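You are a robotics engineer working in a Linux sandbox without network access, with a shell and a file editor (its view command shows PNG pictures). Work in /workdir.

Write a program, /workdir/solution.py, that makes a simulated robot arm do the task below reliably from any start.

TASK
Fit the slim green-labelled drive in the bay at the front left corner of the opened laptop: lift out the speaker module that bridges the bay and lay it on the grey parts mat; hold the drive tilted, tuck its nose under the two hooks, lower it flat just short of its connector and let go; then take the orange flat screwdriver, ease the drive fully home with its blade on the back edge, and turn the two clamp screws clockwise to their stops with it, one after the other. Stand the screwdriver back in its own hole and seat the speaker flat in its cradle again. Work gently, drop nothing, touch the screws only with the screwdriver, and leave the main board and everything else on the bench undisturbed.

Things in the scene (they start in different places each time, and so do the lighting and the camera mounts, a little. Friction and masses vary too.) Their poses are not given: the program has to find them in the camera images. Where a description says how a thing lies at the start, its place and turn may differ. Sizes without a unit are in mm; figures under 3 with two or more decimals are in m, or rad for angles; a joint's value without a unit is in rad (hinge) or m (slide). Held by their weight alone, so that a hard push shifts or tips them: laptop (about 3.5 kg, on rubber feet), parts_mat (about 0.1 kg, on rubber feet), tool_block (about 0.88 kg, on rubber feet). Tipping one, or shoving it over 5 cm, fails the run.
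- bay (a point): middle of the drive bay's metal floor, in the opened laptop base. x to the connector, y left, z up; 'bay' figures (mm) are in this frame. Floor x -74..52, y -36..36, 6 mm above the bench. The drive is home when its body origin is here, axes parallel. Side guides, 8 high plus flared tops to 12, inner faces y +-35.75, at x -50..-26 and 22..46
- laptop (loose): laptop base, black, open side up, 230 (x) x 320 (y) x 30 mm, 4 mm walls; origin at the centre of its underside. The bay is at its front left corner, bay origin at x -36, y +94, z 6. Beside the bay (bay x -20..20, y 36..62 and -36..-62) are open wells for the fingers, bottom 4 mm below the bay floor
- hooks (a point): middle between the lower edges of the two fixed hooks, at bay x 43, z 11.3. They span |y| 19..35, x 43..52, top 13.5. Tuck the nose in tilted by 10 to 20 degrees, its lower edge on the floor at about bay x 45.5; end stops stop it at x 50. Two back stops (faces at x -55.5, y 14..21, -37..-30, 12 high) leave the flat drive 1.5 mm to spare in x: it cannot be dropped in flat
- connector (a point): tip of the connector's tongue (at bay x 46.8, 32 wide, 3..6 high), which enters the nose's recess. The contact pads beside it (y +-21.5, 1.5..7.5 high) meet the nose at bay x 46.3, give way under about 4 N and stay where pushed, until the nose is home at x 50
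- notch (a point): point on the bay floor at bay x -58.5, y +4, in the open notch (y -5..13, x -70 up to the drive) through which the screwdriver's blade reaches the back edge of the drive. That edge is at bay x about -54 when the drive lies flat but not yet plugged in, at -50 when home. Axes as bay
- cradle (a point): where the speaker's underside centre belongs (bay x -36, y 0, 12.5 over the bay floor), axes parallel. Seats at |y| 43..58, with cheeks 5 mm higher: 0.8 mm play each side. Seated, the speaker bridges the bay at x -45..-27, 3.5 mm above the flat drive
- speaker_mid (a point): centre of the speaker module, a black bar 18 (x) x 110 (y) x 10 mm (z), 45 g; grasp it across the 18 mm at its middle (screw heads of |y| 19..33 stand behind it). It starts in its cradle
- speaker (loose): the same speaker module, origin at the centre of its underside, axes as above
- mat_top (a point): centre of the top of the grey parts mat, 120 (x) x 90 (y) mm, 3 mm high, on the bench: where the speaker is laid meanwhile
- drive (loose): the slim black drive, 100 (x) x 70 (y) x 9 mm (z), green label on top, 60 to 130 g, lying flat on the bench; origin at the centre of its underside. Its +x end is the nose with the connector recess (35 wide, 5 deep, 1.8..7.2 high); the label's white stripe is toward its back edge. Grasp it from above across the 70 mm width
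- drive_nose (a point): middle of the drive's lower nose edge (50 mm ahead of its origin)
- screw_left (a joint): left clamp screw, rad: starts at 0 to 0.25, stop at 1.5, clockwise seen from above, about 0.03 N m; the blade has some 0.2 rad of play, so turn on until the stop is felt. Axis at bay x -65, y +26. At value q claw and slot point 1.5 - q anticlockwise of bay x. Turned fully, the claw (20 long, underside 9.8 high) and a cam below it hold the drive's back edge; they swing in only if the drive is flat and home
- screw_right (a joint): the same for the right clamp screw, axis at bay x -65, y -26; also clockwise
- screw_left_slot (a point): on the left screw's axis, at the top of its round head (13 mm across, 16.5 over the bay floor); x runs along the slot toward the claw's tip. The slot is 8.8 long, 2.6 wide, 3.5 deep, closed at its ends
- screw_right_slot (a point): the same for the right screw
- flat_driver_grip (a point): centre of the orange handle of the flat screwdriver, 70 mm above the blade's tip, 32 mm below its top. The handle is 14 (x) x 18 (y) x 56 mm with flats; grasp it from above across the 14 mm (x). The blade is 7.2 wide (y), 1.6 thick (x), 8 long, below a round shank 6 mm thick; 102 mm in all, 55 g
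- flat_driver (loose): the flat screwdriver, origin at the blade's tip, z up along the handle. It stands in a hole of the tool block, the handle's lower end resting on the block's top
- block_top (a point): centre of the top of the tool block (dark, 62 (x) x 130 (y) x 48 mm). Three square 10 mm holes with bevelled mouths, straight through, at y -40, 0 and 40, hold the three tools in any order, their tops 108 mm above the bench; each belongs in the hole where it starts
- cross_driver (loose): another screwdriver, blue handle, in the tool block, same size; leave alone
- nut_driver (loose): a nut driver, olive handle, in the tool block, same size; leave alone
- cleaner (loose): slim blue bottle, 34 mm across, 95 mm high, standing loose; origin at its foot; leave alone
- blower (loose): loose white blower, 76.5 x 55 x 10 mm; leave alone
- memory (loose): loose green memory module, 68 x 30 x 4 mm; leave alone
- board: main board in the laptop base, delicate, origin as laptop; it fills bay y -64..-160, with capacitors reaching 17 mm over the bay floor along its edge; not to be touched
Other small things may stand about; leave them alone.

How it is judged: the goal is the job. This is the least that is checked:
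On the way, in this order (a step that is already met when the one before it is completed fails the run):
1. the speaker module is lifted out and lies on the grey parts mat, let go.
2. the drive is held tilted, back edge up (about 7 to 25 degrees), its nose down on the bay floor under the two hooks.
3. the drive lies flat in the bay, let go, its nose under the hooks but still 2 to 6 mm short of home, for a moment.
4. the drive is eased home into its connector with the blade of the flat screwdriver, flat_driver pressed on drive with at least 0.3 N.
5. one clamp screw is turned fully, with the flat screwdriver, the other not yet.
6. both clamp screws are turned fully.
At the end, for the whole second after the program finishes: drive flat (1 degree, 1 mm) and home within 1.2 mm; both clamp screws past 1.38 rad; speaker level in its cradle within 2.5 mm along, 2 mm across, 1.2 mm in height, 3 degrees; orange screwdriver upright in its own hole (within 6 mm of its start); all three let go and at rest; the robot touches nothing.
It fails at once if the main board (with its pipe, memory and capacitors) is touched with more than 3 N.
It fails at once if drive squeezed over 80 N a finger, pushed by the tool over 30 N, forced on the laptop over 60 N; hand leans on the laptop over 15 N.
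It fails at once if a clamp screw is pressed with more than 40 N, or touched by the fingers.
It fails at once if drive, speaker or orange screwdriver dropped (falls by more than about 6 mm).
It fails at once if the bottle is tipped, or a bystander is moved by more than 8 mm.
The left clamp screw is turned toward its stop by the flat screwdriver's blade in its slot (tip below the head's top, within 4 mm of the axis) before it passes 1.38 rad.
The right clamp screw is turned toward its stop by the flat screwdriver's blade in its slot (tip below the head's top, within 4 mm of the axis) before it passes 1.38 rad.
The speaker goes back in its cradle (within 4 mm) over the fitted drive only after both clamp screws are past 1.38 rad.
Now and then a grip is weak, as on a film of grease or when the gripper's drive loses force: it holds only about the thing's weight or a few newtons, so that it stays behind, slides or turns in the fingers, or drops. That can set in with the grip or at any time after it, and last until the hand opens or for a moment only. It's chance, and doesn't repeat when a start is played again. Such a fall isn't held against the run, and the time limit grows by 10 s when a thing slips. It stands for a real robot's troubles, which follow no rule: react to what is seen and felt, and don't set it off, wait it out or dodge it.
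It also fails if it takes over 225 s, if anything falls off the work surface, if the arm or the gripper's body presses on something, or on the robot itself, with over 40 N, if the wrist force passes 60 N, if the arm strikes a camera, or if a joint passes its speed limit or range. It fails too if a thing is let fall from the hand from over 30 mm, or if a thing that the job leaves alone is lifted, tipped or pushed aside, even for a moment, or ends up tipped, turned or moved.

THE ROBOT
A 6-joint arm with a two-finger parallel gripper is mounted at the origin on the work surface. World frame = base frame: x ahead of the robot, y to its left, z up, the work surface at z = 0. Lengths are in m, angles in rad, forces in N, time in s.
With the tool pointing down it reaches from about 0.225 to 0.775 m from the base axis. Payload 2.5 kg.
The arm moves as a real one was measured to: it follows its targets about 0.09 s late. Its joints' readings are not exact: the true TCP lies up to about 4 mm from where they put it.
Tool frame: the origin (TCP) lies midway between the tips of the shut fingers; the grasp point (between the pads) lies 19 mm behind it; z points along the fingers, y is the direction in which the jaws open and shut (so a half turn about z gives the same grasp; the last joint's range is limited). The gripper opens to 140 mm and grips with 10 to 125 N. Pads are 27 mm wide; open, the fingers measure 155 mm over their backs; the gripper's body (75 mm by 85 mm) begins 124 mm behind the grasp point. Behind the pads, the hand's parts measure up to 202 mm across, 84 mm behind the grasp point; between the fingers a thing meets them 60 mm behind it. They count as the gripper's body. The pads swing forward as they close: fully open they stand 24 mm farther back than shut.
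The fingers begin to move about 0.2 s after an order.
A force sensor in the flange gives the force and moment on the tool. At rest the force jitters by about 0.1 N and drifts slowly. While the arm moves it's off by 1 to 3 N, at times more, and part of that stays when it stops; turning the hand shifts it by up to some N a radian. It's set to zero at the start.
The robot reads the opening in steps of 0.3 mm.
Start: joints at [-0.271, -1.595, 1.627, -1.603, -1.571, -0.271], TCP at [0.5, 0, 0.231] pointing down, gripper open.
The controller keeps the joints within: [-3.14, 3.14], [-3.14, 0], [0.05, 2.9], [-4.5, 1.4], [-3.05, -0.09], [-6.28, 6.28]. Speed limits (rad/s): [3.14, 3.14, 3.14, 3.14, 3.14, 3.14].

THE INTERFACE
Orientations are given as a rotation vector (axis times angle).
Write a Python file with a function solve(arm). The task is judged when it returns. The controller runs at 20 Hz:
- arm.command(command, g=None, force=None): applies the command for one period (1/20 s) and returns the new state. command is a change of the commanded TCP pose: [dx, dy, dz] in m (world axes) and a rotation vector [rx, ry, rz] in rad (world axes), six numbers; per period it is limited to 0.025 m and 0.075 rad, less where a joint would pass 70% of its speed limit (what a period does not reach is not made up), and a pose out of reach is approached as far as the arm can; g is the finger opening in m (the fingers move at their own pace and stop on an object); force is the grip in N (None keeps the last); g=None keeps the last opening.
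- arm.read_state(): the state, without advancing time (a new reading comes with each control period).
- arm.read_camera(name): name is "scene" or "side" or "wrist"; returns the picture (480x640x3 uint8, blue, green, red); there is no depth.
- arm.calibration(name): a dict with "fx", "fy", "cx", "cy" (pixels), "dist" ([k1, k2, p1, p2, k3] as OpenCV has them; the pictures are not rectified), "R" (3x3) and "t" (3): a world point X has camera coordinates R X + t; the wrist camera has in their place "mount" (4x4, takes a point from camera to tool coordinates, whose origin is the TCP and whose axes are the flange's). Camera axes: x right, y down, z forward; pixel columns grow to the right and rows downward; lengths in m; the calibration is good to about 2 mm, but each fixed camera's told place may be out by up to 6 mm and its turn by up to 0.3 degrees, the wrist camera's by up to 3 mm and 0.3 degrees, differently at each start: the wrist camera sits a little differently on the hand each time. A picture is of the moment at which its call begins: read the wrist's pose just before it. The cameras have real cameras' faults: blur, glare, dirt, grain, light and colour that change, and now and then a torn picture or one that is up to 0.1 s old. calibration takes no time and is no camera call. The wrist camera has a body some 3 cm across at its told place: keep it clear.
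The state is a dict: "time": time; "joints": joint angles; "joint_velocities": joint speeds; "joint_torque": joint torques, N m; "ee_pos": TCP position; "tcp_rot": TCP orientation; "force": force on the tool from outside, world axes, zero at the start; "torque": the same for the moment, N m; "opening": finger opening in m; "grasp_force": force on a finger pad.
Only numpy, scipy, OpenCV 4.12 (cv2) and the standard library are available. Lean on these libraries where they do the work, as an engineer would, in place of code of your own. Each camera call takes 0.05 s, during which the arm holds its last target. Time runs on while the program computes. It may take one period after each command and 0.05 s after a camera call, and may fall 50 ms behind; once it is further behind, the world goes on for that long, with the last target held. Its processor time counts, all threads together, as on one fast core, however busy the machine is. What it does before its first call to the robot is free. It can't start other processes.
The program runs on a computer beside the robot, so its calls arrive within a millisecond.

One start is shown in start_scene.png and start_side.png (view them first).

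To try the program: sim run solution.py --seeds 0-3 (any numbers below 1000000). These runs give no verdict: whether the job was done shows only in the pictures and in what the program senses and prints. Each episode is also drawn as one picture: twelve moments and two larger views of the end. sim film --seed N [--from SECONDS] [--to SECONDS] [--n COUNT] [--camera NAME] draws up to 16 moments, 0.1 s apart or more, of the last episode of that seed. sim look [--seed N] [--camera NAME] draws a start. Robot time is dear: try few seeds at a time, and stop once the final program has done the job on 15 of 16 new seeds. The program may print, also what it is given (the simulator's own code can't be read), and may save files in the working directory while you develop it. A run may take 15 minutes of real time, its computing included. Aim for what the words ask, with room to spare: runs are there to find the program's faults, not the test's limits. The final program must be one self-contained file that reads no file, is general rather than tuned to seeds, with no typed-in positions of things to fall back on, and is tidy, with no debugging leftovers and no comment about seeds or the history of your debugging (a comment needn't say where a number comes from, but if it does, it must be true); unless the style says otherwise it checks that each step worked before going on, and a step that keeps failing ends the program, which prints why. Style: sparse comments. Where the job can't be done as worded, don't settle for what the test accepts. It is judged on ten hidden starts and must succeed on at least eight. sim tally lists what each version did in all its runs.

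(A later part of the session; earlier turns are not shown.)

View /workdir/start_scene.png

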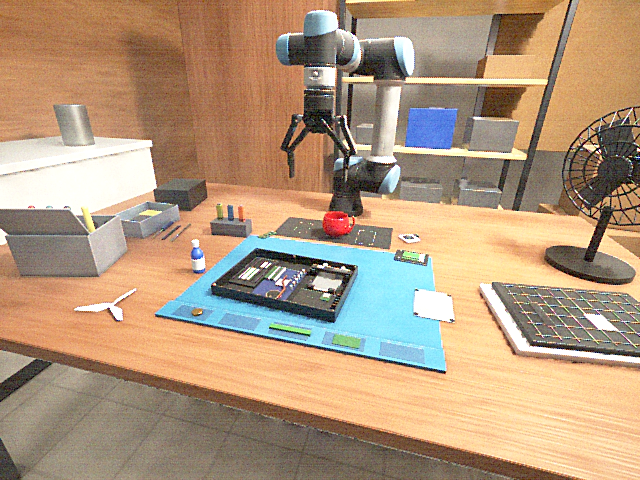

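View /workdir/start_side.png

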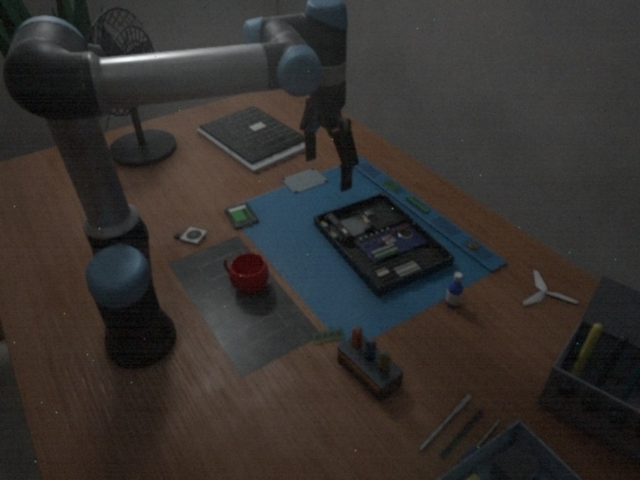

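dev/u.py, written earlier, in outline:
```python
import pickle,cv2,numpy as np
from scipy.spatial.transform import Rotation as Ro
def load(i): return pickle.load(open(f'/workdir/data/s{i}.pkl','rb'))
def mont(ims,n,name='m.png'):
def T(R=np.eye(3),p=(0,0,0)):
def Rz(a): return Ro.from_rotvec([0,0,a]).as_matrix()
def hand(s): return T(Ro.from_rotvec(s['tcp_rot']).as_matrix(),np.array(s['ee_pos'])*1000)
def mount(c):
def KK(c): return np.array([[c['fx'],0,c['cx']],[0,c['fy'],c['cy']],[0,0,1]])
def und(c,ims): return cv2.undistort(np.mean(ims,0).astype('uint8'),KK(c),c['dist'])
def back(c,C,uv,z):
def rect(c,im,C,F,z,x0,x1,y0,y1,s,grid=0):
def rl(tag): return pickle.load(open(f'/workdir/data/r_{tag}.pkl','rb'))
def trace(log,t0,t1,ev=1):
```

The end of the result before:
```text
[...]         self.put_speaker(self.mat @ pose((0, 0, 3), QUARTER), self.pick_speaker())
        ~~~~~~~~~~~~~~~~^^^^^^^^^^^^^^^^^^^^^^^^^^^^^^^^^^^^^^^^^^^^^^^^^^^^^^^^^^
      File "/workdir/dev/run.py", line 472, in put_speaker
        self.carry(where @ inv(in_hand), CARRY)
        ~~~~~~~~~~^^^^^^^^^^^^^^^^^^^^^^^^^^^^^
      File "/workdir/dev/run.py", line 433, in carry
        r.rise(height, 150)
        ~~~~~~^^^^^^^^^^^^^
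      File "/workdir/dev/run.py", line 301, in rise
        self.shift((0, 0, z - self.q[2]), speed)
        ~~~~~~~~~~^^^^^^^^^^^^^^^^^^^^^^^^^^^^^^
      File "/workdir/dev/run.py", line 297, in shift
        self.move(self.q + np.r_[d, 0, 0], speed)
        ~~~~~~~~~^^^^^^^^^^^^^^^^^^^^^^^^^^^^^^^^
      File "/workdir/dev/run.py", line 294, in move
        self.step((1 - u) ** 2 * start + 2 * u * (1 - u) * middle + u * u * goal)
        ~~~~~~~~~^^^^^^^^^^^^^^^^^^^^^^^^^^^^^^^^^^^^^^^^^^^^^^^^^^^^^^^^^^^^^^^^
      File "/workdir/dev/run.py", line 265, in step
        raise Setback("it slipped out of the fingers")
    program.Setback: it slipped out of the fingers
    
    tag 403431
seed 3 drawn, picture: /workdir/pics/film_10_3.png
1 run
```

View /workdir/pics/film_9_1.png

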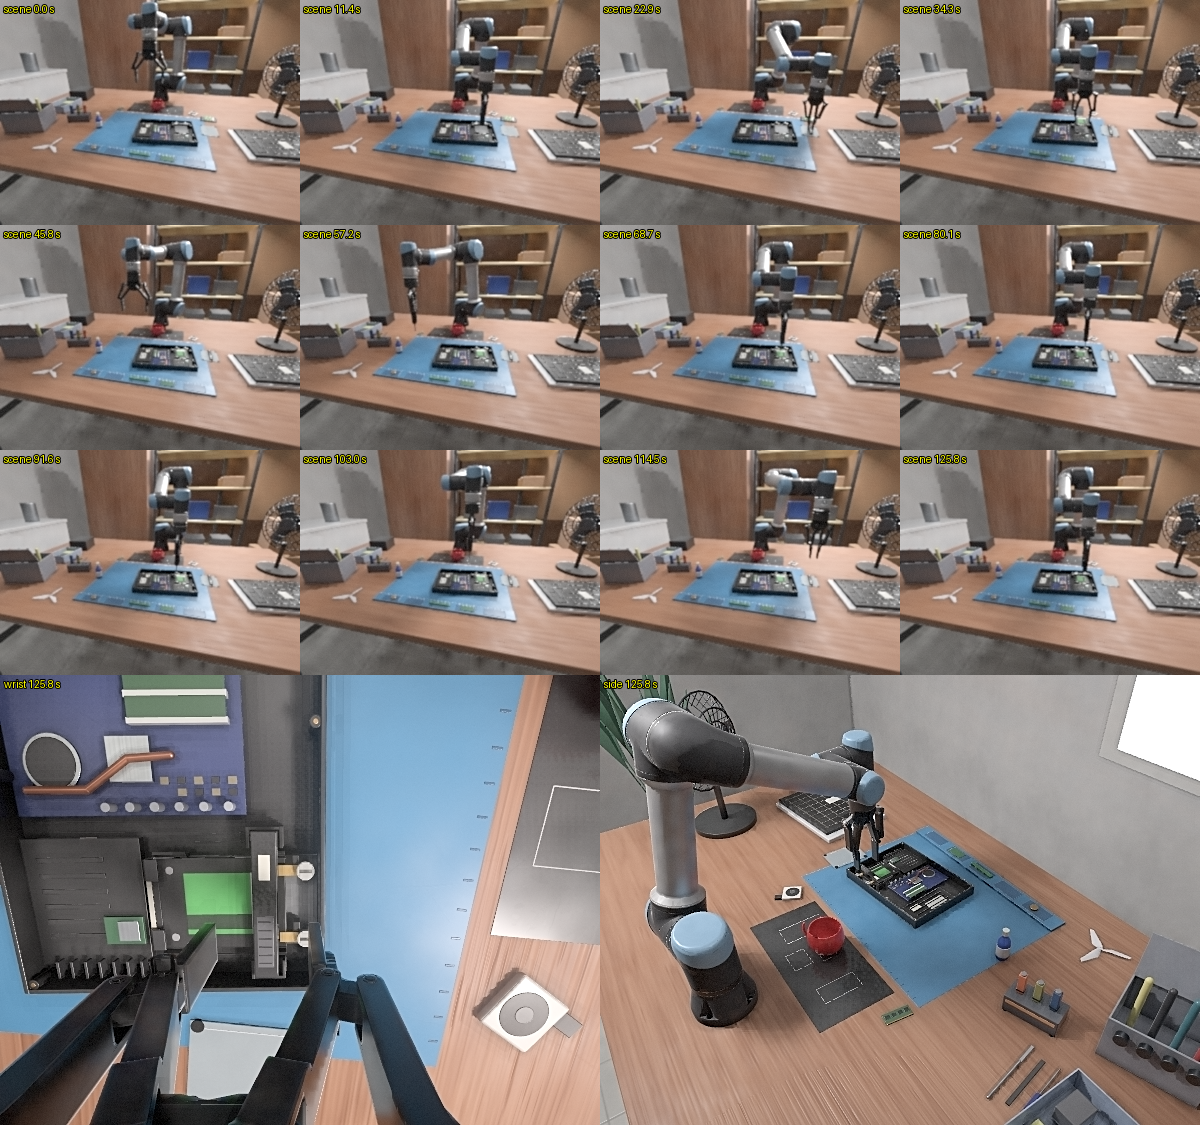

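```bash
cd /workdir/dev; python3 -c "
from u import *
c,log,ims,N=rl('403431'); trace(log,20.6,24)
"; cd ..; sim film --seed 3 --from 21.5 --to 23.6 --n 8 --camera wrist; sim run dev/run.py --seeds 4 | tee o.txt; cd dev;  python3 -c "
from u import *
import re
o=open('../o.txt').read()
c,log,ims,N=rl(re.findall('tag (\d+)',o)[0]); plot(log)
t=float(re.findall('([\d.]+) turned',o)[0]); trace(log,t-6.5,t+1,2)
t=float(re.findall('([\d.]+) pushed',o)[0]); trace(log,t-3,t+.2,2)
" 2>/dev/null
```

```text
20.62 [494.32  -9.7   21.5 ] [ 0.01 -0.   -0.42] j6 1.262 [ 0.3 -1.5 -0.7] [-0.022  0.007 -0.001] 27.0 0.0
20.67 [494.28  -9.7   21.18] [ 0.05 -0.01 -0.11] j6 1.262 [-0.1 -1.8 -0.4] [-0.01   0.006  0.014] 27.0 0.0
20.72 [494.29  -9.7   21.09] [ 0.04 -0.01 -0.01] j6 1.262 [-0.3 -1.6 -0.1] [-0.028  0.013  0.005] 27.0 0.0
20.77 [494.31  -9.71  21.07] [0.02 0.   0.  ] j6 1.262 [-0.4 -1.4 -0.5] [-0.011 -0.002  0.018] 27.0 0.0
20.82 [494.32  -9.71  21.07] [0.01 0.   0.01] j6 1.262 [-0.  -1.4  0.2] [-0.013  0.006 -0.012] 27.0 0.0
20.87 [494.33  -9.71  21.07] [ 0. -0.  0.] j6 1.262 [ 0.1 -1.5 -0.1] [-0.021  0.01  -0.01 ] 27.0 0.0
20.92 [494.33  -9.71  21.07] [ 0. -0.  0.] j6 1.262 [-0.1 -1.4 -0.1] [-0.023  0.001  0.014] 27.0 0.0
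20.97 [494.32  -9.71  21.07] [0.01 0.   0.  ] j6 1.262 [-0.9 -1.3  5.8] [0.03  0.033 0.038] 17.2 9.5
21.02 [494.47  -9.75  21.23] [-0.14  0.04 -0.16] j6 1.262 [-0.5 -1.4  1.4] [-0.007  0.06  -0.01 ] 16.3 26.7
21.07 [494.47  -9.74  21.23] [-0.14  0.04 -0.15] j6 1.262 [-0.2 -1.6  1.6] [ 0.02   0.059 -0.009] 16.3 26.7
21.12 [494.47  -9.74  21.23] [-0.14  0.04 -0.15] j6 1.262 [-0.2 -1.7  1.8] [0.017 0.059 0.007] 16.3 26.7
21.17 [494.47  -9.75  21.23] [-0.14  0.04 -0.15] j6 1.262 [-0.3 -1.6  1.8] [0.02  0.058 0.006] 16.3 26.7
21.22 [494.48  -9.75  21.23] [-0.15  0.04 -0.15] j6 1.262 [-0.1 -1.6  1.7] [0.001 0.056 0.002] 16.3 26.7
21.27 [494.47  -9.74  21.23] [-0.14  0.04 -0.15] j6 1.262 [-0.3 -1.4  1.2] [0.004 0.055 0.016] 16.3 26.7
21.32 [494.46  -9.74  21.25] [-0.13  0.04  0.26] j6 1.262 [ 0.3 -1.6  0.3] [-0.035 -0.084 -0.004] 16.3 26.6
21.37 [494.29  -9.7   21.38] [ 0.04 -0.01  1.26] j6 1.262 [ 0.1 -1.5 -1.5] [-0.02  -0.002  0.01 ] 16.3 26.5
21.42 [494.22  -9.68  22.03] [ 0.11 -0.03  2.21] j6 1.262 [ 0.3 -1.7 -1.3] [-0.035 -0.003  0.005] 16.3 26.5
21.47 [494.21  -9.68  23.25] [ 0.12 -0.03  2.83] j6 1.262 [-0.2 -1.  -1.3] [-0.006  0.002 -0.002] 16.3 26.5
21.52 [494.23  -9.68  24.85] [ 0.1  -0.02  3.06] j6 1.262 [ 0.7 -1.  -1.1] [-0.025 -0.02   0.001] 16.3 26.5
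21.57 [494.27  -9.69  26.62] [ 0.06 -0.01  2.89] j6 1.262 [-0.2 -1.8 -0.9] [-0.007 -0.009  0.003] 16.3 26.5
21.62 [494.31  -9.7   28.32] [ 0.02 -0.01  2.33] j6 1.262 [-0.4 -1.9 -1.4] [-0.014 -0.002 -0.003] 16.3 26.5
21.67 [494.35  -9.71  29.71] [-0.02  0.01  1.37] j6 1.262 [ 0.  -1.2 -0.9] [-0.007 -0.005 -0.   ] 16.3 26.5
21.72 [494.39  -9.72  30.58] [-0.06  0.02  0.49] j6 1.262 [ 0.3 -1.6 -0.1] [-0.008 -0.007  0.012] 16.3 26.5
21.77 [494.38  -9.72  30.95] [-0.05  0.01  0.13] j6 1.262 [ 0.2 -1.4 -0.6] [-0.008 -0.004  0.006] 16.3 26.5
21.82 [494.35  -9.71  31.04] [-0.02  0.01  0.03] j6 1.262 [ 0.2 -1.  -0.6] [ 0.001 -0.019  0.012] 16.3 26.5
21.87 [494.33  -9.71  31.06] [-0.    0.    0.02] j6 1.262 [ 0.1 -1.6 -1.1] [-0.007 -0.021  0.005] 16.3 26.5
21.92 [494.31  -9.7   31.05] [ 0.02 -0.01  0.02] j6 1.262 [ 0.3 -1.7 -1. ] [-0.017 -0.024  0.004] 16.3 26.5
22.12 [494.23  -9.68  31.1 ] [ 0.1  -0.02  1.23] j6 1.262 [ 0.3 -1.7 -1.3] [-0.021 -0.024 -0.002] 16.3 26.5
22.17 [494.16  -9.67  31.78] [ 0.17 -0.04  3.68] j6 1.262 [ 0.1 -1.8 -2.2] [-0.017  0.004 -0.002] 17.2 10.4
22.22 [494.08  -9.64  33.74] [ 0.25 -0.06  5.79] j6 1.262 [-0.4 -1.6 -2.1] [-0.021  0.02  -0.014] 17.8 4.4
22.27 [494.12  -9.65  36.97] [ 0.21 -0.05  6.64] j6 1.262 [-0.1 -1.  -1.3] [-0.003  0.003  0.022] 17.8 3.6
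22.32 [494.23  -9.69  40.78] [ 0.1  -0.02  5.97] j6 1.262 [-0.5 -1.2 -0.7] [ 0.008  0.025 -0.016] 14.3 0.0
22.37 [494.39  -9.73  44.31] [-0.06  0.02  3.69] j6 1.262 [-0.2 -1.3 -0. ] [-0.002 -0.008 -0.   ] 0.9 0.0
picture: /workdir/pics/part_0_3.png
seed 4: ran (114.03 s, 0.68 s of it while the program computed)
  peaks (forces smoothed over 0.04 s; joint_speed as a share of its limit): {'wrist_N': 9.43, 'joint_speed': 0.53}
  printed:
    0.2 laptop 0.6023022 0.9270516717325228
    2.4 drive 0.73207736 0.9788359788359788 [340.99 394.07   0.06]
    2.4 mat 0.7687193 0.9919354838709677 [581.48 328.55  -1.31]
    9.9 calibrated 0.8921348314606742 [552.98 169.1    5.68] [-1.44  1.51 -0.46] [ 5.11 -3.24] [-1.28 -1.33  0.  ]
    13.3 floor 1.3164506926959771
    13.3 screw 1.0 [-65.    26.15  -0.42] 1.432
    13.3 screw 0.943089430894309 [-64.85 -25.6   -0.28] 1.244
    14.8 speaker 0.9605263157894737 [-0.31  0.02  0.5 ]
    17.4 16.334999999999997 [-0.2  -0.44  1.59 -0.02  0.02  0.01]
    18.2 held 0.9722222222222222 [-0.29 -0.19 -0.06] [-0.14  0.   -0.48]
    21.2 held 1.0 [-0.13  0.09  0.25] [0.11 0.01 0.29]
    22.7 down [-0.02  0.01  3.12] [-0.56 -0.15  1.19 -0.07  0.18 -0.01]
    24.3 speaker put 0.9605263157894737 [0.14 0.17 2.79] 0.0011632710156419218
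    26.9 drive 0.9788359788359788 [ 1.25  1.09 -0.03]
    29.3 67.716 [-0.13  0.43  5.28  0.08  0.14  0.01]
    30.0 held 0.9276315789473685 [-0.11 -0.13 -0.43] [-0.28 -0.24 -0.15]
    33.5 held 0.993421052631579 [0.16 0.04 0.13] [ 0.48 -0.27 -0.08]
    35.9 nose on floor -0.7346794174995175
    37.4 tucked [-4.4   0.16  1.88  0.09  1.57 -0.  ]
    37.8 held 0.993421052631579 [-0.05  0.04 -0.06] [ 0.23 -0.15 -0.02]
    40.0 flat 0.0 [-0.22  0.29  2.54  0.13  0.37 -0.01]
    42.0 drive in 0.9470899470899471 [-3.53  0.08 -0.19] [ 0.51 -0.82  0.12]
    42.0 screw 1.0 [-64.7   26.13  -0.05] 1.429
    42.0 screw 0.7560975609756098 [-64.65 -25.49  -0.07] 1.251
    45.8 tool block 0.8227403 1.0 [ 455.38 -338.83    0.49]
    47.1 block 0.9868421052631579
    47.1 orange [-0.01  0.    0.26]
    49.2 cap 0.9 [ 0.24  0.9  -0.  ]
    52.2 12.771 [0.05 0.36 1.98 0.14 0.02 0.  ]
    59.9 tip [  0.     0.   -50.63]
    63.4 pushed [-49.54   4.05  52.64] [-6.95  0.44  1.66  0.21  2.51 -0.  ]
    65.0 drive in 0.9788359788359788 [ 0.17 -0.14 -0.49]
    65.0 screw 1.0 [-64.87  26.12   0.01] 1.442
    65.0 screw 1.0 [-64.84 -25.6   -0.03] 1.256
    67.9 depth 0 0 3.570251037410813 [-1.17  0.26  3.54  0.2   0.31 -0.01]
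    74.0 turned -0.4551934335752353 [-1.38  2.13  0.08  0.42  0.31 -0.03]
    74.6 [-0.51  1.76 -0.2   0.47  0.16 -0.03]
    77.5 drive in 0.9735449735449735 [ 0.17 -0.15 -0.48]
    77.5 screw 1.0 [-64.77  26.01  -0.04] 0.011
    77.5 screw 1.0 [-64.83 -25.62  -0.03] 1.257
    80.2 depth 0 0 3.4565287205966655 [-0.67  0.33  2.7   0.01  0.25 -0.  ]
    86.0 turned -0.45282497473159106 [-0.53  1.46  0.16  0.09  0.34 -0.03]
    86.6 [-0.23  1.51 -0.19  0.18  0.12 -0.02]
    89.5 drive in 0.9735449735449735 [ 0.17 -0.15 -0.45]
    89.5 screw 1.0 [-64.76  26.02  -0.04] 0.011
    89.5 screw 1.0 [-64.56 -25.82  -0.03] 0.004
    96.6 stowed [ 0.04 -0.02 51.08] [-0.08  0.4   2.58  0.21  0.2   0.  ]
    102.5 speaker 0.9210526315789473 [ 0.07  0.03 -0.  ]
    105.2 16.334999999999997 [0.01 0.39 1.76 0.03 0.05 0.  ]
    106.0 held 1.0 [-0.54 -0.12  0.37] [0.16 0.02 0.07]
    109.1 held 0.9722222222222222 [ 0.15 -0.14  0.16] [-0.09 -0.01 -0.45]
    110.9 down [-0.03  0.12  1.12] [ 0.26 -0.25  1.24  0.04 -0.07 -0.  ]
    112.5 speaker put 0.9868421052631579 [ 0.15 -0.11  1.18] 0.004436206939103849
    tag 039413
seed 4 drawn, picture: /workdir/pics/film_11_4.png
1 run
67.58 [490.68 201.15  71.54] [ 0.02 -0.08 -0.31] j6 -1.215 [ 3.1 -0.2 -0.1] [ 0.213 -0.151  0.016] 12.8 58.7
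67.67 [490.68 201.16  71.14] [ 0.02 -0.09 -0.31] j6 -1.215 [ 3.3  0.1 -0.2] [ 0.245 -0.161  0.042] 12.8 58.7
67.78 [490.69 201.16  70.75] [ 0.01 -0.09 -0.32] j6 -1.215 [ 3.3 -0.   1.4] [ 0.241 -0.056  0.022] 12.8 58.8
67.88 [490.78 201.19  70.56] [-0.04 -0.01  0.08] j6 -1.215 [ 2.3 -0.5  3.7] [0.182 0.192 0.028] 12.8 59.2
67.97 [490.73 201.2   70.81] [-0.03 -0.13  0.34] j6 -1.215 [ 3.3 -0.4 -0.2] [ 0.146 -0.114  0.043] 12.8 58.8
68.08 [490.71 201.14  71.08] [-0.01 -0.07  0.07] j6 -1.215 [ 3.7 -0.1 -0.5] [ 0.195 -0.171  0.039] 12.8 58.7
68.17 [490.68 201.14  71.12] [ 0.01 -0.07  0.03] j6 -1.213 [ 3.   0.  -0.4] [ 0.187 -0.176  0.038] 12.8 58.7
68.28 [490.68 201.14  71.13] [ 0.01 -0.07  0.02] j6 -1.172 [ 3.1  0.  -0.3] [ 0.187 -0.178  0.02 ] 12.8 58.7
68.38 [490.7  201.13  71.13] [-0.01 -0.06  0.02] j6 -1.115 [ 3.  -0.4 -0.4] [ 0.12  -0.284  0.03 ] 12.8 58.7
68.47 [490.75 201.1   71.16] [-0.06 -0.03 -0.  ] j6 -1.055 [ 3.8 -0.7 -0.3] [ 0.057 -0.42   0.018] 12.8 58.7
68.58 [490.8  201.07  71.18] [-0.1  -0.   -0.02] j6 -0.995 [ 3.1 -0.   0.3] [ 0.004 -0.487  0.025] 12.8 58.7
68.67 [490.82 201.06  71.18] [-0.12  0.01 -0.03] j6 -0.935 [ 3.6 -0.3 -0.3] [-0.011 -0.495  0.035] 12.8 58.7
68.78 [490.83 201.04  71.19] [-0.13  0.03 -0.03] j6 -0.875 [ 4.  -0.8 -0.2] [-0.063 -0.523  0.049] 12.8 58.7
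68.88 [490.82 201.03  71.18] [-0.13  0.04 -0.03] j6 -0.815 [ 2.7 -0.6 -0.2] [-0.093 -0.479  0.051] 12.8 58.7
68.97 [490.82 201.03  71.18] [-0.12  0.04 -0.03] j6 -0.755 [ 3.4 -0.7 -0.3] [-0.067 -0.449  0.051] 12.8 58.7
69.08 [490.81 201.03  71.19] [-0.11  0.04 -0.03] j6 -0.695 [ 2.9 -1.3 -0.2] [-0.075 -0.39   0.051] 12.8 58.7
69.17 [490.78 201.04  71.18] [-0.09  0.03 -0.02] j6 -0.635 [ 2.5 -0.9 -0.5] [-0.066 -0.342  0.044] 12.8 58.7
69.28 [490.77 201.04  71.17] [-0.07  0.03 -0.01] j6 -0.575 [ 2.6 -1.3  0. ] [-0.058 -0.303  0.074] 12.8 58.8
69.38 [490.76 201.05  71.17] [-0.06  0.02 -0.02] j6 -0.515 [ 2.6 -1.1  0.5] [-0.067 -0.244  0.048] 12.8 58.8
69.47 [490.74 201.05  71.17] [-0.05  0.02 -0.01] j6 -0.455 [ 2.1 -1.2 -0.3] [-0.041 -0.212  0.044] 12.8 58.8
69.58 [490.73 201.06  71.17] [-0.04  0.01 -0.01] j6 -0.395 [ 1.8 -0.8 -0.2] [-0.005 -0.159  0.041] 12.8 58.8
69.67 [490.72 201.06  71.16] [-0.02  0.01 -0.  ] j6 -0.335 [ 1.5 -1.   0.2] [-0.027 -0.122  0.048] 12.8 58.8
69.78 [490.71 201.07  71.16] [-0.01 -0.    0.  ] j6 -0.275 [ 1.4 -0.2  0.1] [-0.007 -0.094  0.055] 12.8 58.8
69.88 [490.69 201.08  71.15] [ 0.   -0.01  0.  ] j6 -0.215 [ 1.1 -0.6 -0.1] [ 0.016 -0.047  0.043] 12.8 58.8
69.97 [490.68 201.09  71.14] [ 0.02 -0.02  0.01] j6 -0.155 [ 1.  -0.4  0.8] [ 0.012 -0.012  0.056] 12.8 58.8
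70.08 [490.68 201.09  71.15] [ 0.02 -0.02  0.01] j6 -0.095 [ 0.6 -0.4  0.3] [0.057 0.016 0.046] 12.8 58.8
70.17 [490.67 201.1   71.15] [ 0.03 -0.03  0.01] j6 -0.035 [ 0.3 -0.1  0.2] [0.088 0.029 0.053] 12.8 58.8
70.28 [490.66 201.11  71.14] [ 0.04 -0.04  0.01] j6 0.025 [ 0.2 -0.3 -0.2] [0.106 0.083 0.032] 12.8 58.8
70.38 [490.66 201.12  71.15] [ 0.04 -0.05  0.01] j6 0.085 [0.  0.1 0.3] [0.134 0.071 0.035] 12.8 58.8
70.47 [490.64 201.13  71.14] [ 0.05 -0.06  0.02] j6 0.131 [-0.1  0.6  0.5] [0.129 0.11  0.042] 12.8 58.8
70.58 [490.64 201.14  71.14] [ 0.06 -0.07  0.02] j6 0.151 [-0.5  0.5 -0.1] [0.185 0.12  0.023] 12.8 58.8
70.67 [490.64 201.14  71.14] [ 0.06 -0.07  0.02] j6 0.167 [0.1 0.2 0.5] [0.165 0.109 0.04 ] 12.8 58.8
70.78 [490.64 201.14  71.14] [ 0.06 -0.07  0.02] j6 0.182 [0.3 0.5 0.5] [0.186 0.108 0.02 ] 12.8 58.8
70.88 [490.63 201.14  71.14] [ 0.06 -0.07  0.02] j6 0.197 [-0.3  1.3  0.1] [0.204 0.114 0.01 ] 12.8 58.8
70.97 [490.63 201.15  71.14] [ 0.06 -0.08  0.02] j6 0.212 [0.4 1.1 0.1] [0.192 0.118 0.003] 12.8 58.8
71.08 [490.63 201.15  71.14] [ 0.06 -0.08  0.02] j6 0.227 [-0.2  0.4  0.4] [0.194 0.15  0.032] 12.8 58.8
71.17 [490.63 201.15  71.14] [ 0.06 -0.08  0.02] j6 0.242 [0.  0.4 0.5] [0.206 0.157 0.02 ] 12.8 58.8
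71.28 [490.63 201.15  71.14] [ 0.06 -0.08  0.02] j6 0.257 [-0.3  0.1  0.4] [0.212 0.167 0.018] 12.8 58.8
71.38 [490.62 201.16  71.14] [ 0.07 -0.09  0.02] j6 0.272 [-0.2  1.2  0.6] [ 0.222  0.149 -0.008] 12.8 58.8
71.47 [490.62 201.16  71.14] [ 0.07 -0.09  0.02] j6 0.287 [-0.7  1.5  0.2] [0.25  0.174 0.026] 12.8 58.8
71.58 [490.62 201.16  71.14] [ 0.07 -0.09  0.02] j6 0.302 [-0.4  0.7  0.1] [0.232 0.153 0.033] 12.8 58.8
71.67 [490.62 201.16  71.13] [ 0.07 -0.09  0.02] j6 0.317 [0.  1.1 0.6] [0.251 0.163 0.008] 12.8 58.8
71.78 [490.62 201.16  71.13] [ 0.07 -0.09  0.02] j6 0.332 [-0.5  1.3  1. ] [0.253 0.213 0.009] 12.8 58.8
71.88 [490.62 201.17  71.13] [ 0.07 -0.1   0.02] j6 0.347 [-0.7  1.4  0.7] [0.258 0.217 0.01 ] 12.8 58.8
71.97 [490.62 201.17  71.13] [ 0.08 -0.1   0.02] j6 0.362 [-0.4  1.5  0.8] [0.271 0.19  0.008] 12.8 58.8
72.08 [490.62 201.18  71.13] [ 0.08 -0.11  0.02] j6 0.377 [-0.5  1.3  0.5] [0.283 0.196 0.027] 12.8 58.8
72.17 [490.62 201.18  71.13] [ 0.08 -0.11  0.02] j6 0.392 [-1.   1.7  0.5] [ 0.288  0.223 -0.003] 12.8 58.8
72.28 [490.61 201.18  71.13] [ 0.09 -0.11  0.03] j6 0.407 [-0.6  1.3  0.5] [0.287 0.187 0.014] 12.8 58.8
72.38 [490.61 201.18  71.13] [ 0.09 -0.11  0.03] j6 0.422 [-0.9  1.   0.3] [0.285 0.213 0.013] 12.8 58.8
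72.47 [490.61 201.18  71.13] [ 0.08 -0.11  0.02] j6 0.437 [-0.1  1.4  0.5] [0.298 0.209 0.021] 12.8 58.8
72.58 [490.61 201.18  71.13] [ 0.09 -0.11  0.03] j6 0.452 [-0.2  1.8  0.6] [0.321 0.212 0.014] 12.8 58.8
72.67 [490.6  201.19  71.13] [ 0.09 -0.12  0.03] j6 0.467 [-0.4  1.6  1. ] [0.304 0.209 0.021] 12.8 58.8
72.78 [490.61 201.19  71.13] [ 0.09 -0.12  0.02] j6 0.482 [-0.6  1.6  0.9] [0.313 0.216 0.021] 12.8 58.8
72.88 [490.61 201.19  71.14] [ 0.09 -0.12  0.02] j6 0.497 [-0.8  1.7 -0.2] [0.309 0.219 0.   ] 12.8 58.8
72.97 [490.6  201.2   71.13] [ 0.1  -0.13  0.03] j6 0.512 [-0.3  1.   0.4] [0.319 0.197 0.022] 12.8 58.8
73.08 [490.6  201.2   71.13] [ 0.1  -0.13  0.03] j6 0.527 [0.2 1.4 0.7] [0.326 0.214 0.01 ] 12.8 58.8
73.17 [490.6  201.2   71.13] [ 0.1  -0.13  0.03] j6 0.542 [-0.2  1.5  0.6] [0.36  0.222 0.02 ] 12.8 58.8
73.28 [490.6  201.2   71.13] [ 0.1  -0.13  0.03] j6 0.557 [-0.2  2.3  0.4] [0.365 0.214 0.007] 12.8 58.8
73.38 [490.6  201.2   71.13] [ 0.1  -0.14  0.03] j6 0.572 [-0.3  2.1  0.8] [0.379 0.239 0.007] 12.8 58.8
73.47 [490.59 201.21  71.13] [ 0.1  -0.14  0.03] j6 0.587 [-0.5  2.1  0.2] [0.387 0.253 0.004] 12.8 58.8
73.58 [490.59 201.21  71.13] [ 0.1  -0.14  0.03] j6 0.602 [-0.5  2.3  0.4] [0.391 0.231 0.012] 12.8 58.8
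73.67 [490.59 201.21  71.13] [ 0.1  -0.14  0.03] j6 0.617 [-0.5  2.1  0.9] [0.393 0.25  0.019] 12.8 58.8
73.78 [490.6  201.22  71.13] [ 0.09 -0.15  0.02] j6 0.632 [-0.7  2.3  0.8] [0.386 0.238 0.011] 12.8 58.8
73.88 [490.6  201.22  71.13] [ 0.09 -0.15  0.02] j6 0.647 [-0.6  1.9  0.6] [0.383 0.236 0.016] 12.8 58.8
73.97 [490.6  201.22  71.13] [ 0.09 -0.15  0.02] j6 0.662 [-0.7  2.4 -0. ] [0.393 0.223 0.001] 12.8 58.8
74.08 [490.61 201.21  71.13] [ 0.09 -0.14  0.02] j6 0.676 [-0.4  2.5  0.7] [0.393 0.2   0.011] 12.8 58.8
74.17 [490.61 201.21  71.13] [ 0.08 -0.14  0.02] j6 0.665 [-1.1  2.3  0.7] [ 0.397  0.192 -0.01 ] 12.8 58.8
74.28 [490.61 201.22  71.14] [ 0.08 -0.15  0.02] j6 0.624 [-0.3  2.8  0.8] [0.426 0.187 0.006] 12.8 58.8
74.38 [490.63 201.23  71.13] [ 0.07 -0.16  0.02] j6 0.573 [-0.9  1.7  0.6] [0.404 0.121 0.003] 12.8 58.8
74.47 [490.64 201.22  71.13] [ 0.05 -0.15  0.02] j6 0.541 [ 0.2  1.5 -0.1] [ 0.429  0.043 -0.001] 12.8 58.8
74.58 [490.65 201.22  71.14] [ 0.05 -0.15  0.02] j6 0.533 [ 0.3  2.1 -0.1] [0.443 0.036 0.001] 12.8 58.8
74.67 [490.53 201.21  71.45] [ 0.16 -0.14  1.98] j6 0.532 [ 1.   2.5 -1.5] [ 0.479 -0.125  0.001] 12.8 58.6
74.78 [490.5  201.15  74.31] [ 0.19 -0.09  4.35] j6 0.532 [-0.2  0.6 -0.7] [-0.028  0.001  0.003] 12.8 58.8
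74.88 [490.59 201.06  79.59] [0.1  0.01 4.9 ] j6 0.532 [ 0.1  1.  -0.8] [ 0.034 -0.008 -0.011] 12.8 58.8
74.97 [490.69 201.07  85.08] [ 0.   -0.    3.46] j6 0.532 [ 0.1  1.3 -0.9] [ 0.033 -0.015 -0.018] 12.8 58.8
60.42 [494.08 178.65  60.08] [ 0.24 -0.01  0.05] j6 -1.388 [ 3.2 -0.2 -0.5] [-0.021 -0.093  0.022] 12.8 58.3
60.52 [494.35 178.59  60.08] [0.36 0.   0.05] j6 -1.388 [ 3.1 -0.5 -0.3] [-0.029 -0.107  0.029] 12.8 58.3
60.62 [494.73 178.57  60.07] [ 0.38 -0.02  0.05] j6 -1.388 [ 3.2 -0.4 -0.5] [-0.022 -0.109  0.013] 12.8 58.3
60.73 [495.13 178.54  60.07] [ 0.38 -0.02  0.05] j6 -1.388 [ 3.4 -0.4 -0.4] [-0.007 -0.108  0.034] 12.8 58.3
60.83 [495.52 178.51  60.07] [ 0.38 -0.03  0.05] j6 -1.389 [ 3.1 -0.2 -0.2] [-0.014 -0.092  0.029] 12.8 58.3
60.92 [495.92 178.47  60.07] [ 0.38 -0.02  0.05] j6 -1.389 [ 3.4 -0.8 -0.6] [-0.018 -0.094  0.048] 12.8 58.3
61.02 [496.32 178.43  60.07] [ 0.38 -0.02  0.05] j6 -1.389 [ 3.2 -0.7 -0.7] [-0.03  -0.1    0.023] 12.8 58.3
61.12 [496.72 178.39  60.07] [ 0.38 -0.02  0.05] j6 -1.389 [ 3.1 -0.7 -0.8] [-0.013 -0.099  0.023] 12.8 58.3
61.23 [497.12 178.36  60.07] [ 0.38 -0.02  0.05] j6 -1.389 [ 3.1 -0.3 -0.7] [-0.    -0.116  0.017] 12.8 58.3
61.33 [497.52 178.32  60.07] [ 0.38 -0.02  0.05] j6 -1.389 [ 3.1 -0.3 -1. ] [-0.011 -0.078  0.033] 12.8 58.3
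61.42 [497.92 178.28  60.08] [ 0.38 -0.02  0.05] j6 -1.389 [ 2.9 -0.7 -0.9] [-0.017 -0.099  0.037] 12.8 58.3
61.52 [498.31 178.25  60.07] [ 0.38 -0.03  0.05] j6 -1.390 [ 3.  -1.2 -0.6] [-0.015 -0.081  0.023] 12.8 58.3
61.62 [498.72 178.21  60.08] [ 0.38 -0.03  0.05] j6 -1.390 [ 3.3 -1.  -0.5] [-0.027 -0.105  0.024] 12.8 58.3
61.73 [499.11 178.17  60.07] [ 0.38 -0.02  0.05] j6 -1.390 [ 3.6 -0.8 -0.1] [-0.037 -0.091  0.024] 12.8 58.3
61.83 [499.47 178.14  60.06] [ 0.41 -0.03  0.07] j6 -1.390 [ 3.3 -1.1 -0.7] [-0.01  -0.018  0.029] 12.8 58.3
61.92 [499.87 178.11  60.06] [ 0.41 -0.04  0.07] j6 -1.390 [ 3.2 -1.  -0.9] [ 0.018 -0.032  0.016] 12.8 58.3
62.02 [500.26 178.07  60.06] [ 0.43 -0.04  0.07] j6 -1.390 [ 2.4 -0.5 -0.5] [0.052 0.127 0.018] 12.8 58.3
62.12 [500.49 178.06  59.98] [ 0.59 -0.06  0.14] j6 -1.390 [ 1.5 -0.1 -0.5] [0.082 0.569 0.014] 12.8 58.4
62.23 [500.7  178.05  59.89] [ 0.78 -0.09  0.23] j6 -1.391 [ 0.1 -0.5 -0.1] [0.093 1.03  0.03 ] 12.8 58.4
62.33 [500.91 178.04  59.81] [ 0.96 -0.12  0.32] j6 -1.391 [-1.   0.1  0.3] [0.171 1.487 0.054] 12.8 58.4
62.42 [501.22 178.03  59.77] [ 1.06 -0.15  0.36] j6 -1.391 [-1.3 -0.2  0.4] [0.183 1.623 0.023] 12.8 58.5
62.52 [501.62 178.    59.77] [ 1.05 -0.15  0.35] j6 -1.391 [-1.3 -0.5  0.5] [0.173 1.618 0.026] 12.8 58.5
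62.62 [502.02 177.96  59.77] [ 1.06 -0.15  0.35] j6 -1.391 [-1.5 -0.2  0.3] [0.206 1.623 0.029] 12.8 58.5
62.73 [502.41 177.92  59.77] [ 1.06 -0.15  0.36] j6 -1.391 [-1.3  0.1  0.5] [0.182 1.644 0.023] 12.8 58.5
62.83 [502.81 177.89  59.77] [ 1.06 -0.15  0.36] j6 -1.391 [-1.5 -0.1  1.1] [0.179 1.608 0.025] 12.8 58.5
62.92 [503.21 177.85  59.77] [ 1.06 -0.15  0.36] j6 -1.392 [-1.4 -0.7  1. ] [0.16  1.609 0.034] 12.8 58.5
63.02 [503.61 177.82  59.77] [ 1.06 -0.16  0.36] j6 -1.392 [-1.6 -0.5  0.6] [0.164 1.638 0.019] 12.8 58.5
63.12 [503.9  177.79  59.73] [ 1.17 -0.16  0.4 ] j6 -1.392 [-2.8 -0.1  0.9] [0.189 2.073 0.022] 12.8 58.4
63.23 [504.02 177.78  59.65] [ 1.04 -0.15  0.48] j6 -1.392 [-3.2  0.1  1.2] [0.21  2.355 0.026] 12.8 58.5
63.33 [504.03 177.78  59.63] [ 1.04 -0.15  0.5 ] j6 -1.392 [-3.6 -0.2  1.2] [0.209 2.4   0.027] 12.8 58.5
63.42 [504.03 177.78  59.63] [ 1.03 -0.15  0.5 ] j6 -1.392 [-3.4 -0.3  1.2] [0.182 2.4   0.023] 12.8 58.4
63.52 [503.69 177.85  59.66] [-0.84 -0.01  0.47] j6 -1.392 [-0.5 -0.2 -0.1] [0.183 1.296 0.032] 12.8 58.5
```

```bash
cd /workdir; sim film --seed 4 --from 70.4 --to 75.2 --n 9 --camera wrist; ls -t pics | head -3
```

View /workdir/pics/part_0_3.png

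```text
picture: /workdir/pics/part_1_4.png
part_1_4.png
film_11_4.png
part_0_3.png
```

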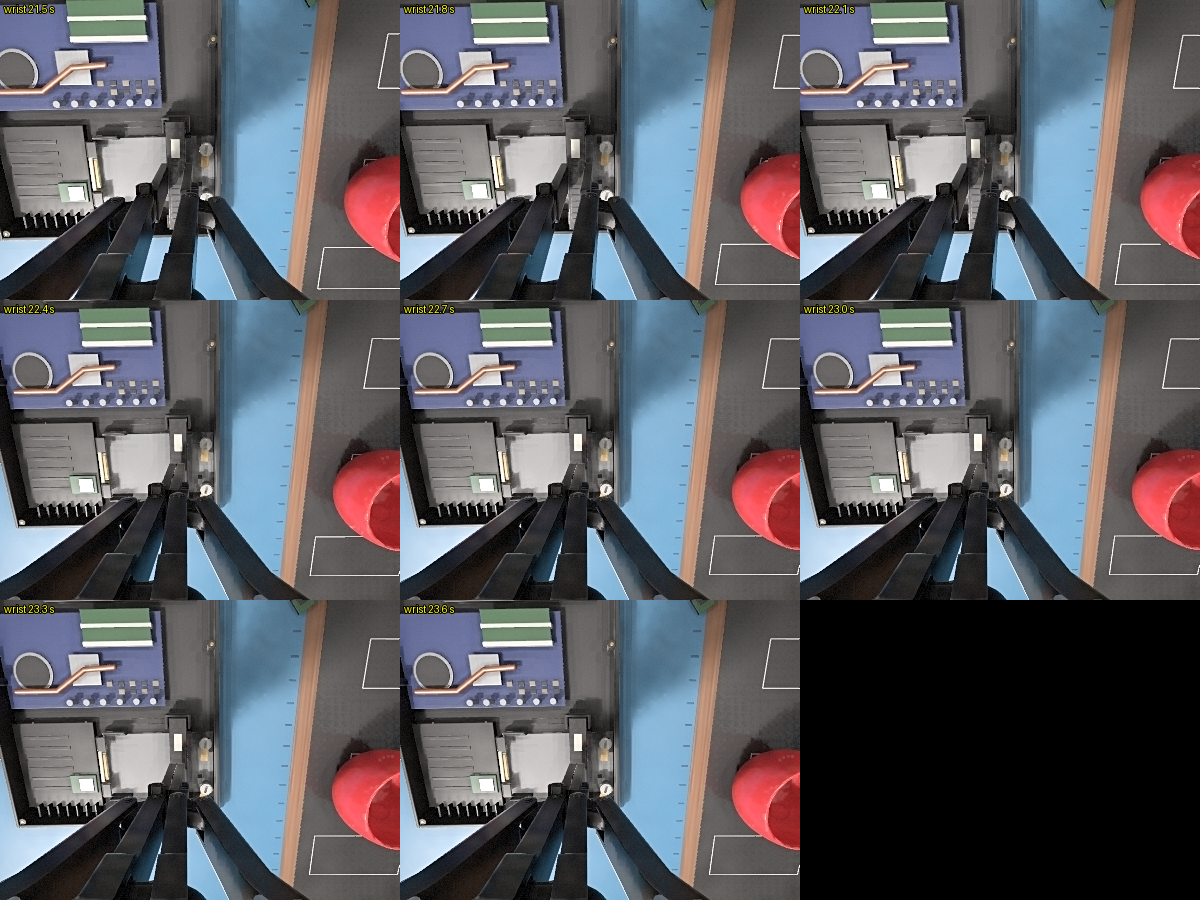

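```bash
cd /workdir; python3 -c "
import cv2,numpy as np
a=cv2.imread('pics/part_1_4.png');print(a.shape)
o=[cv2.resize(a[300*j+115:300*j+195,400*i+135:400*i+215],None,fx=5,fy=5,interpolation=cv2.INTER_CUBIC) for j in range(3) for i in range(3)]
cv2.imwrite('m.png',np.vstack([np.hstack(o[3*j:3*j+3]) for j in range(3)]))"
```

View /workdir/m.png

```text
(900, 1200, 3)
```

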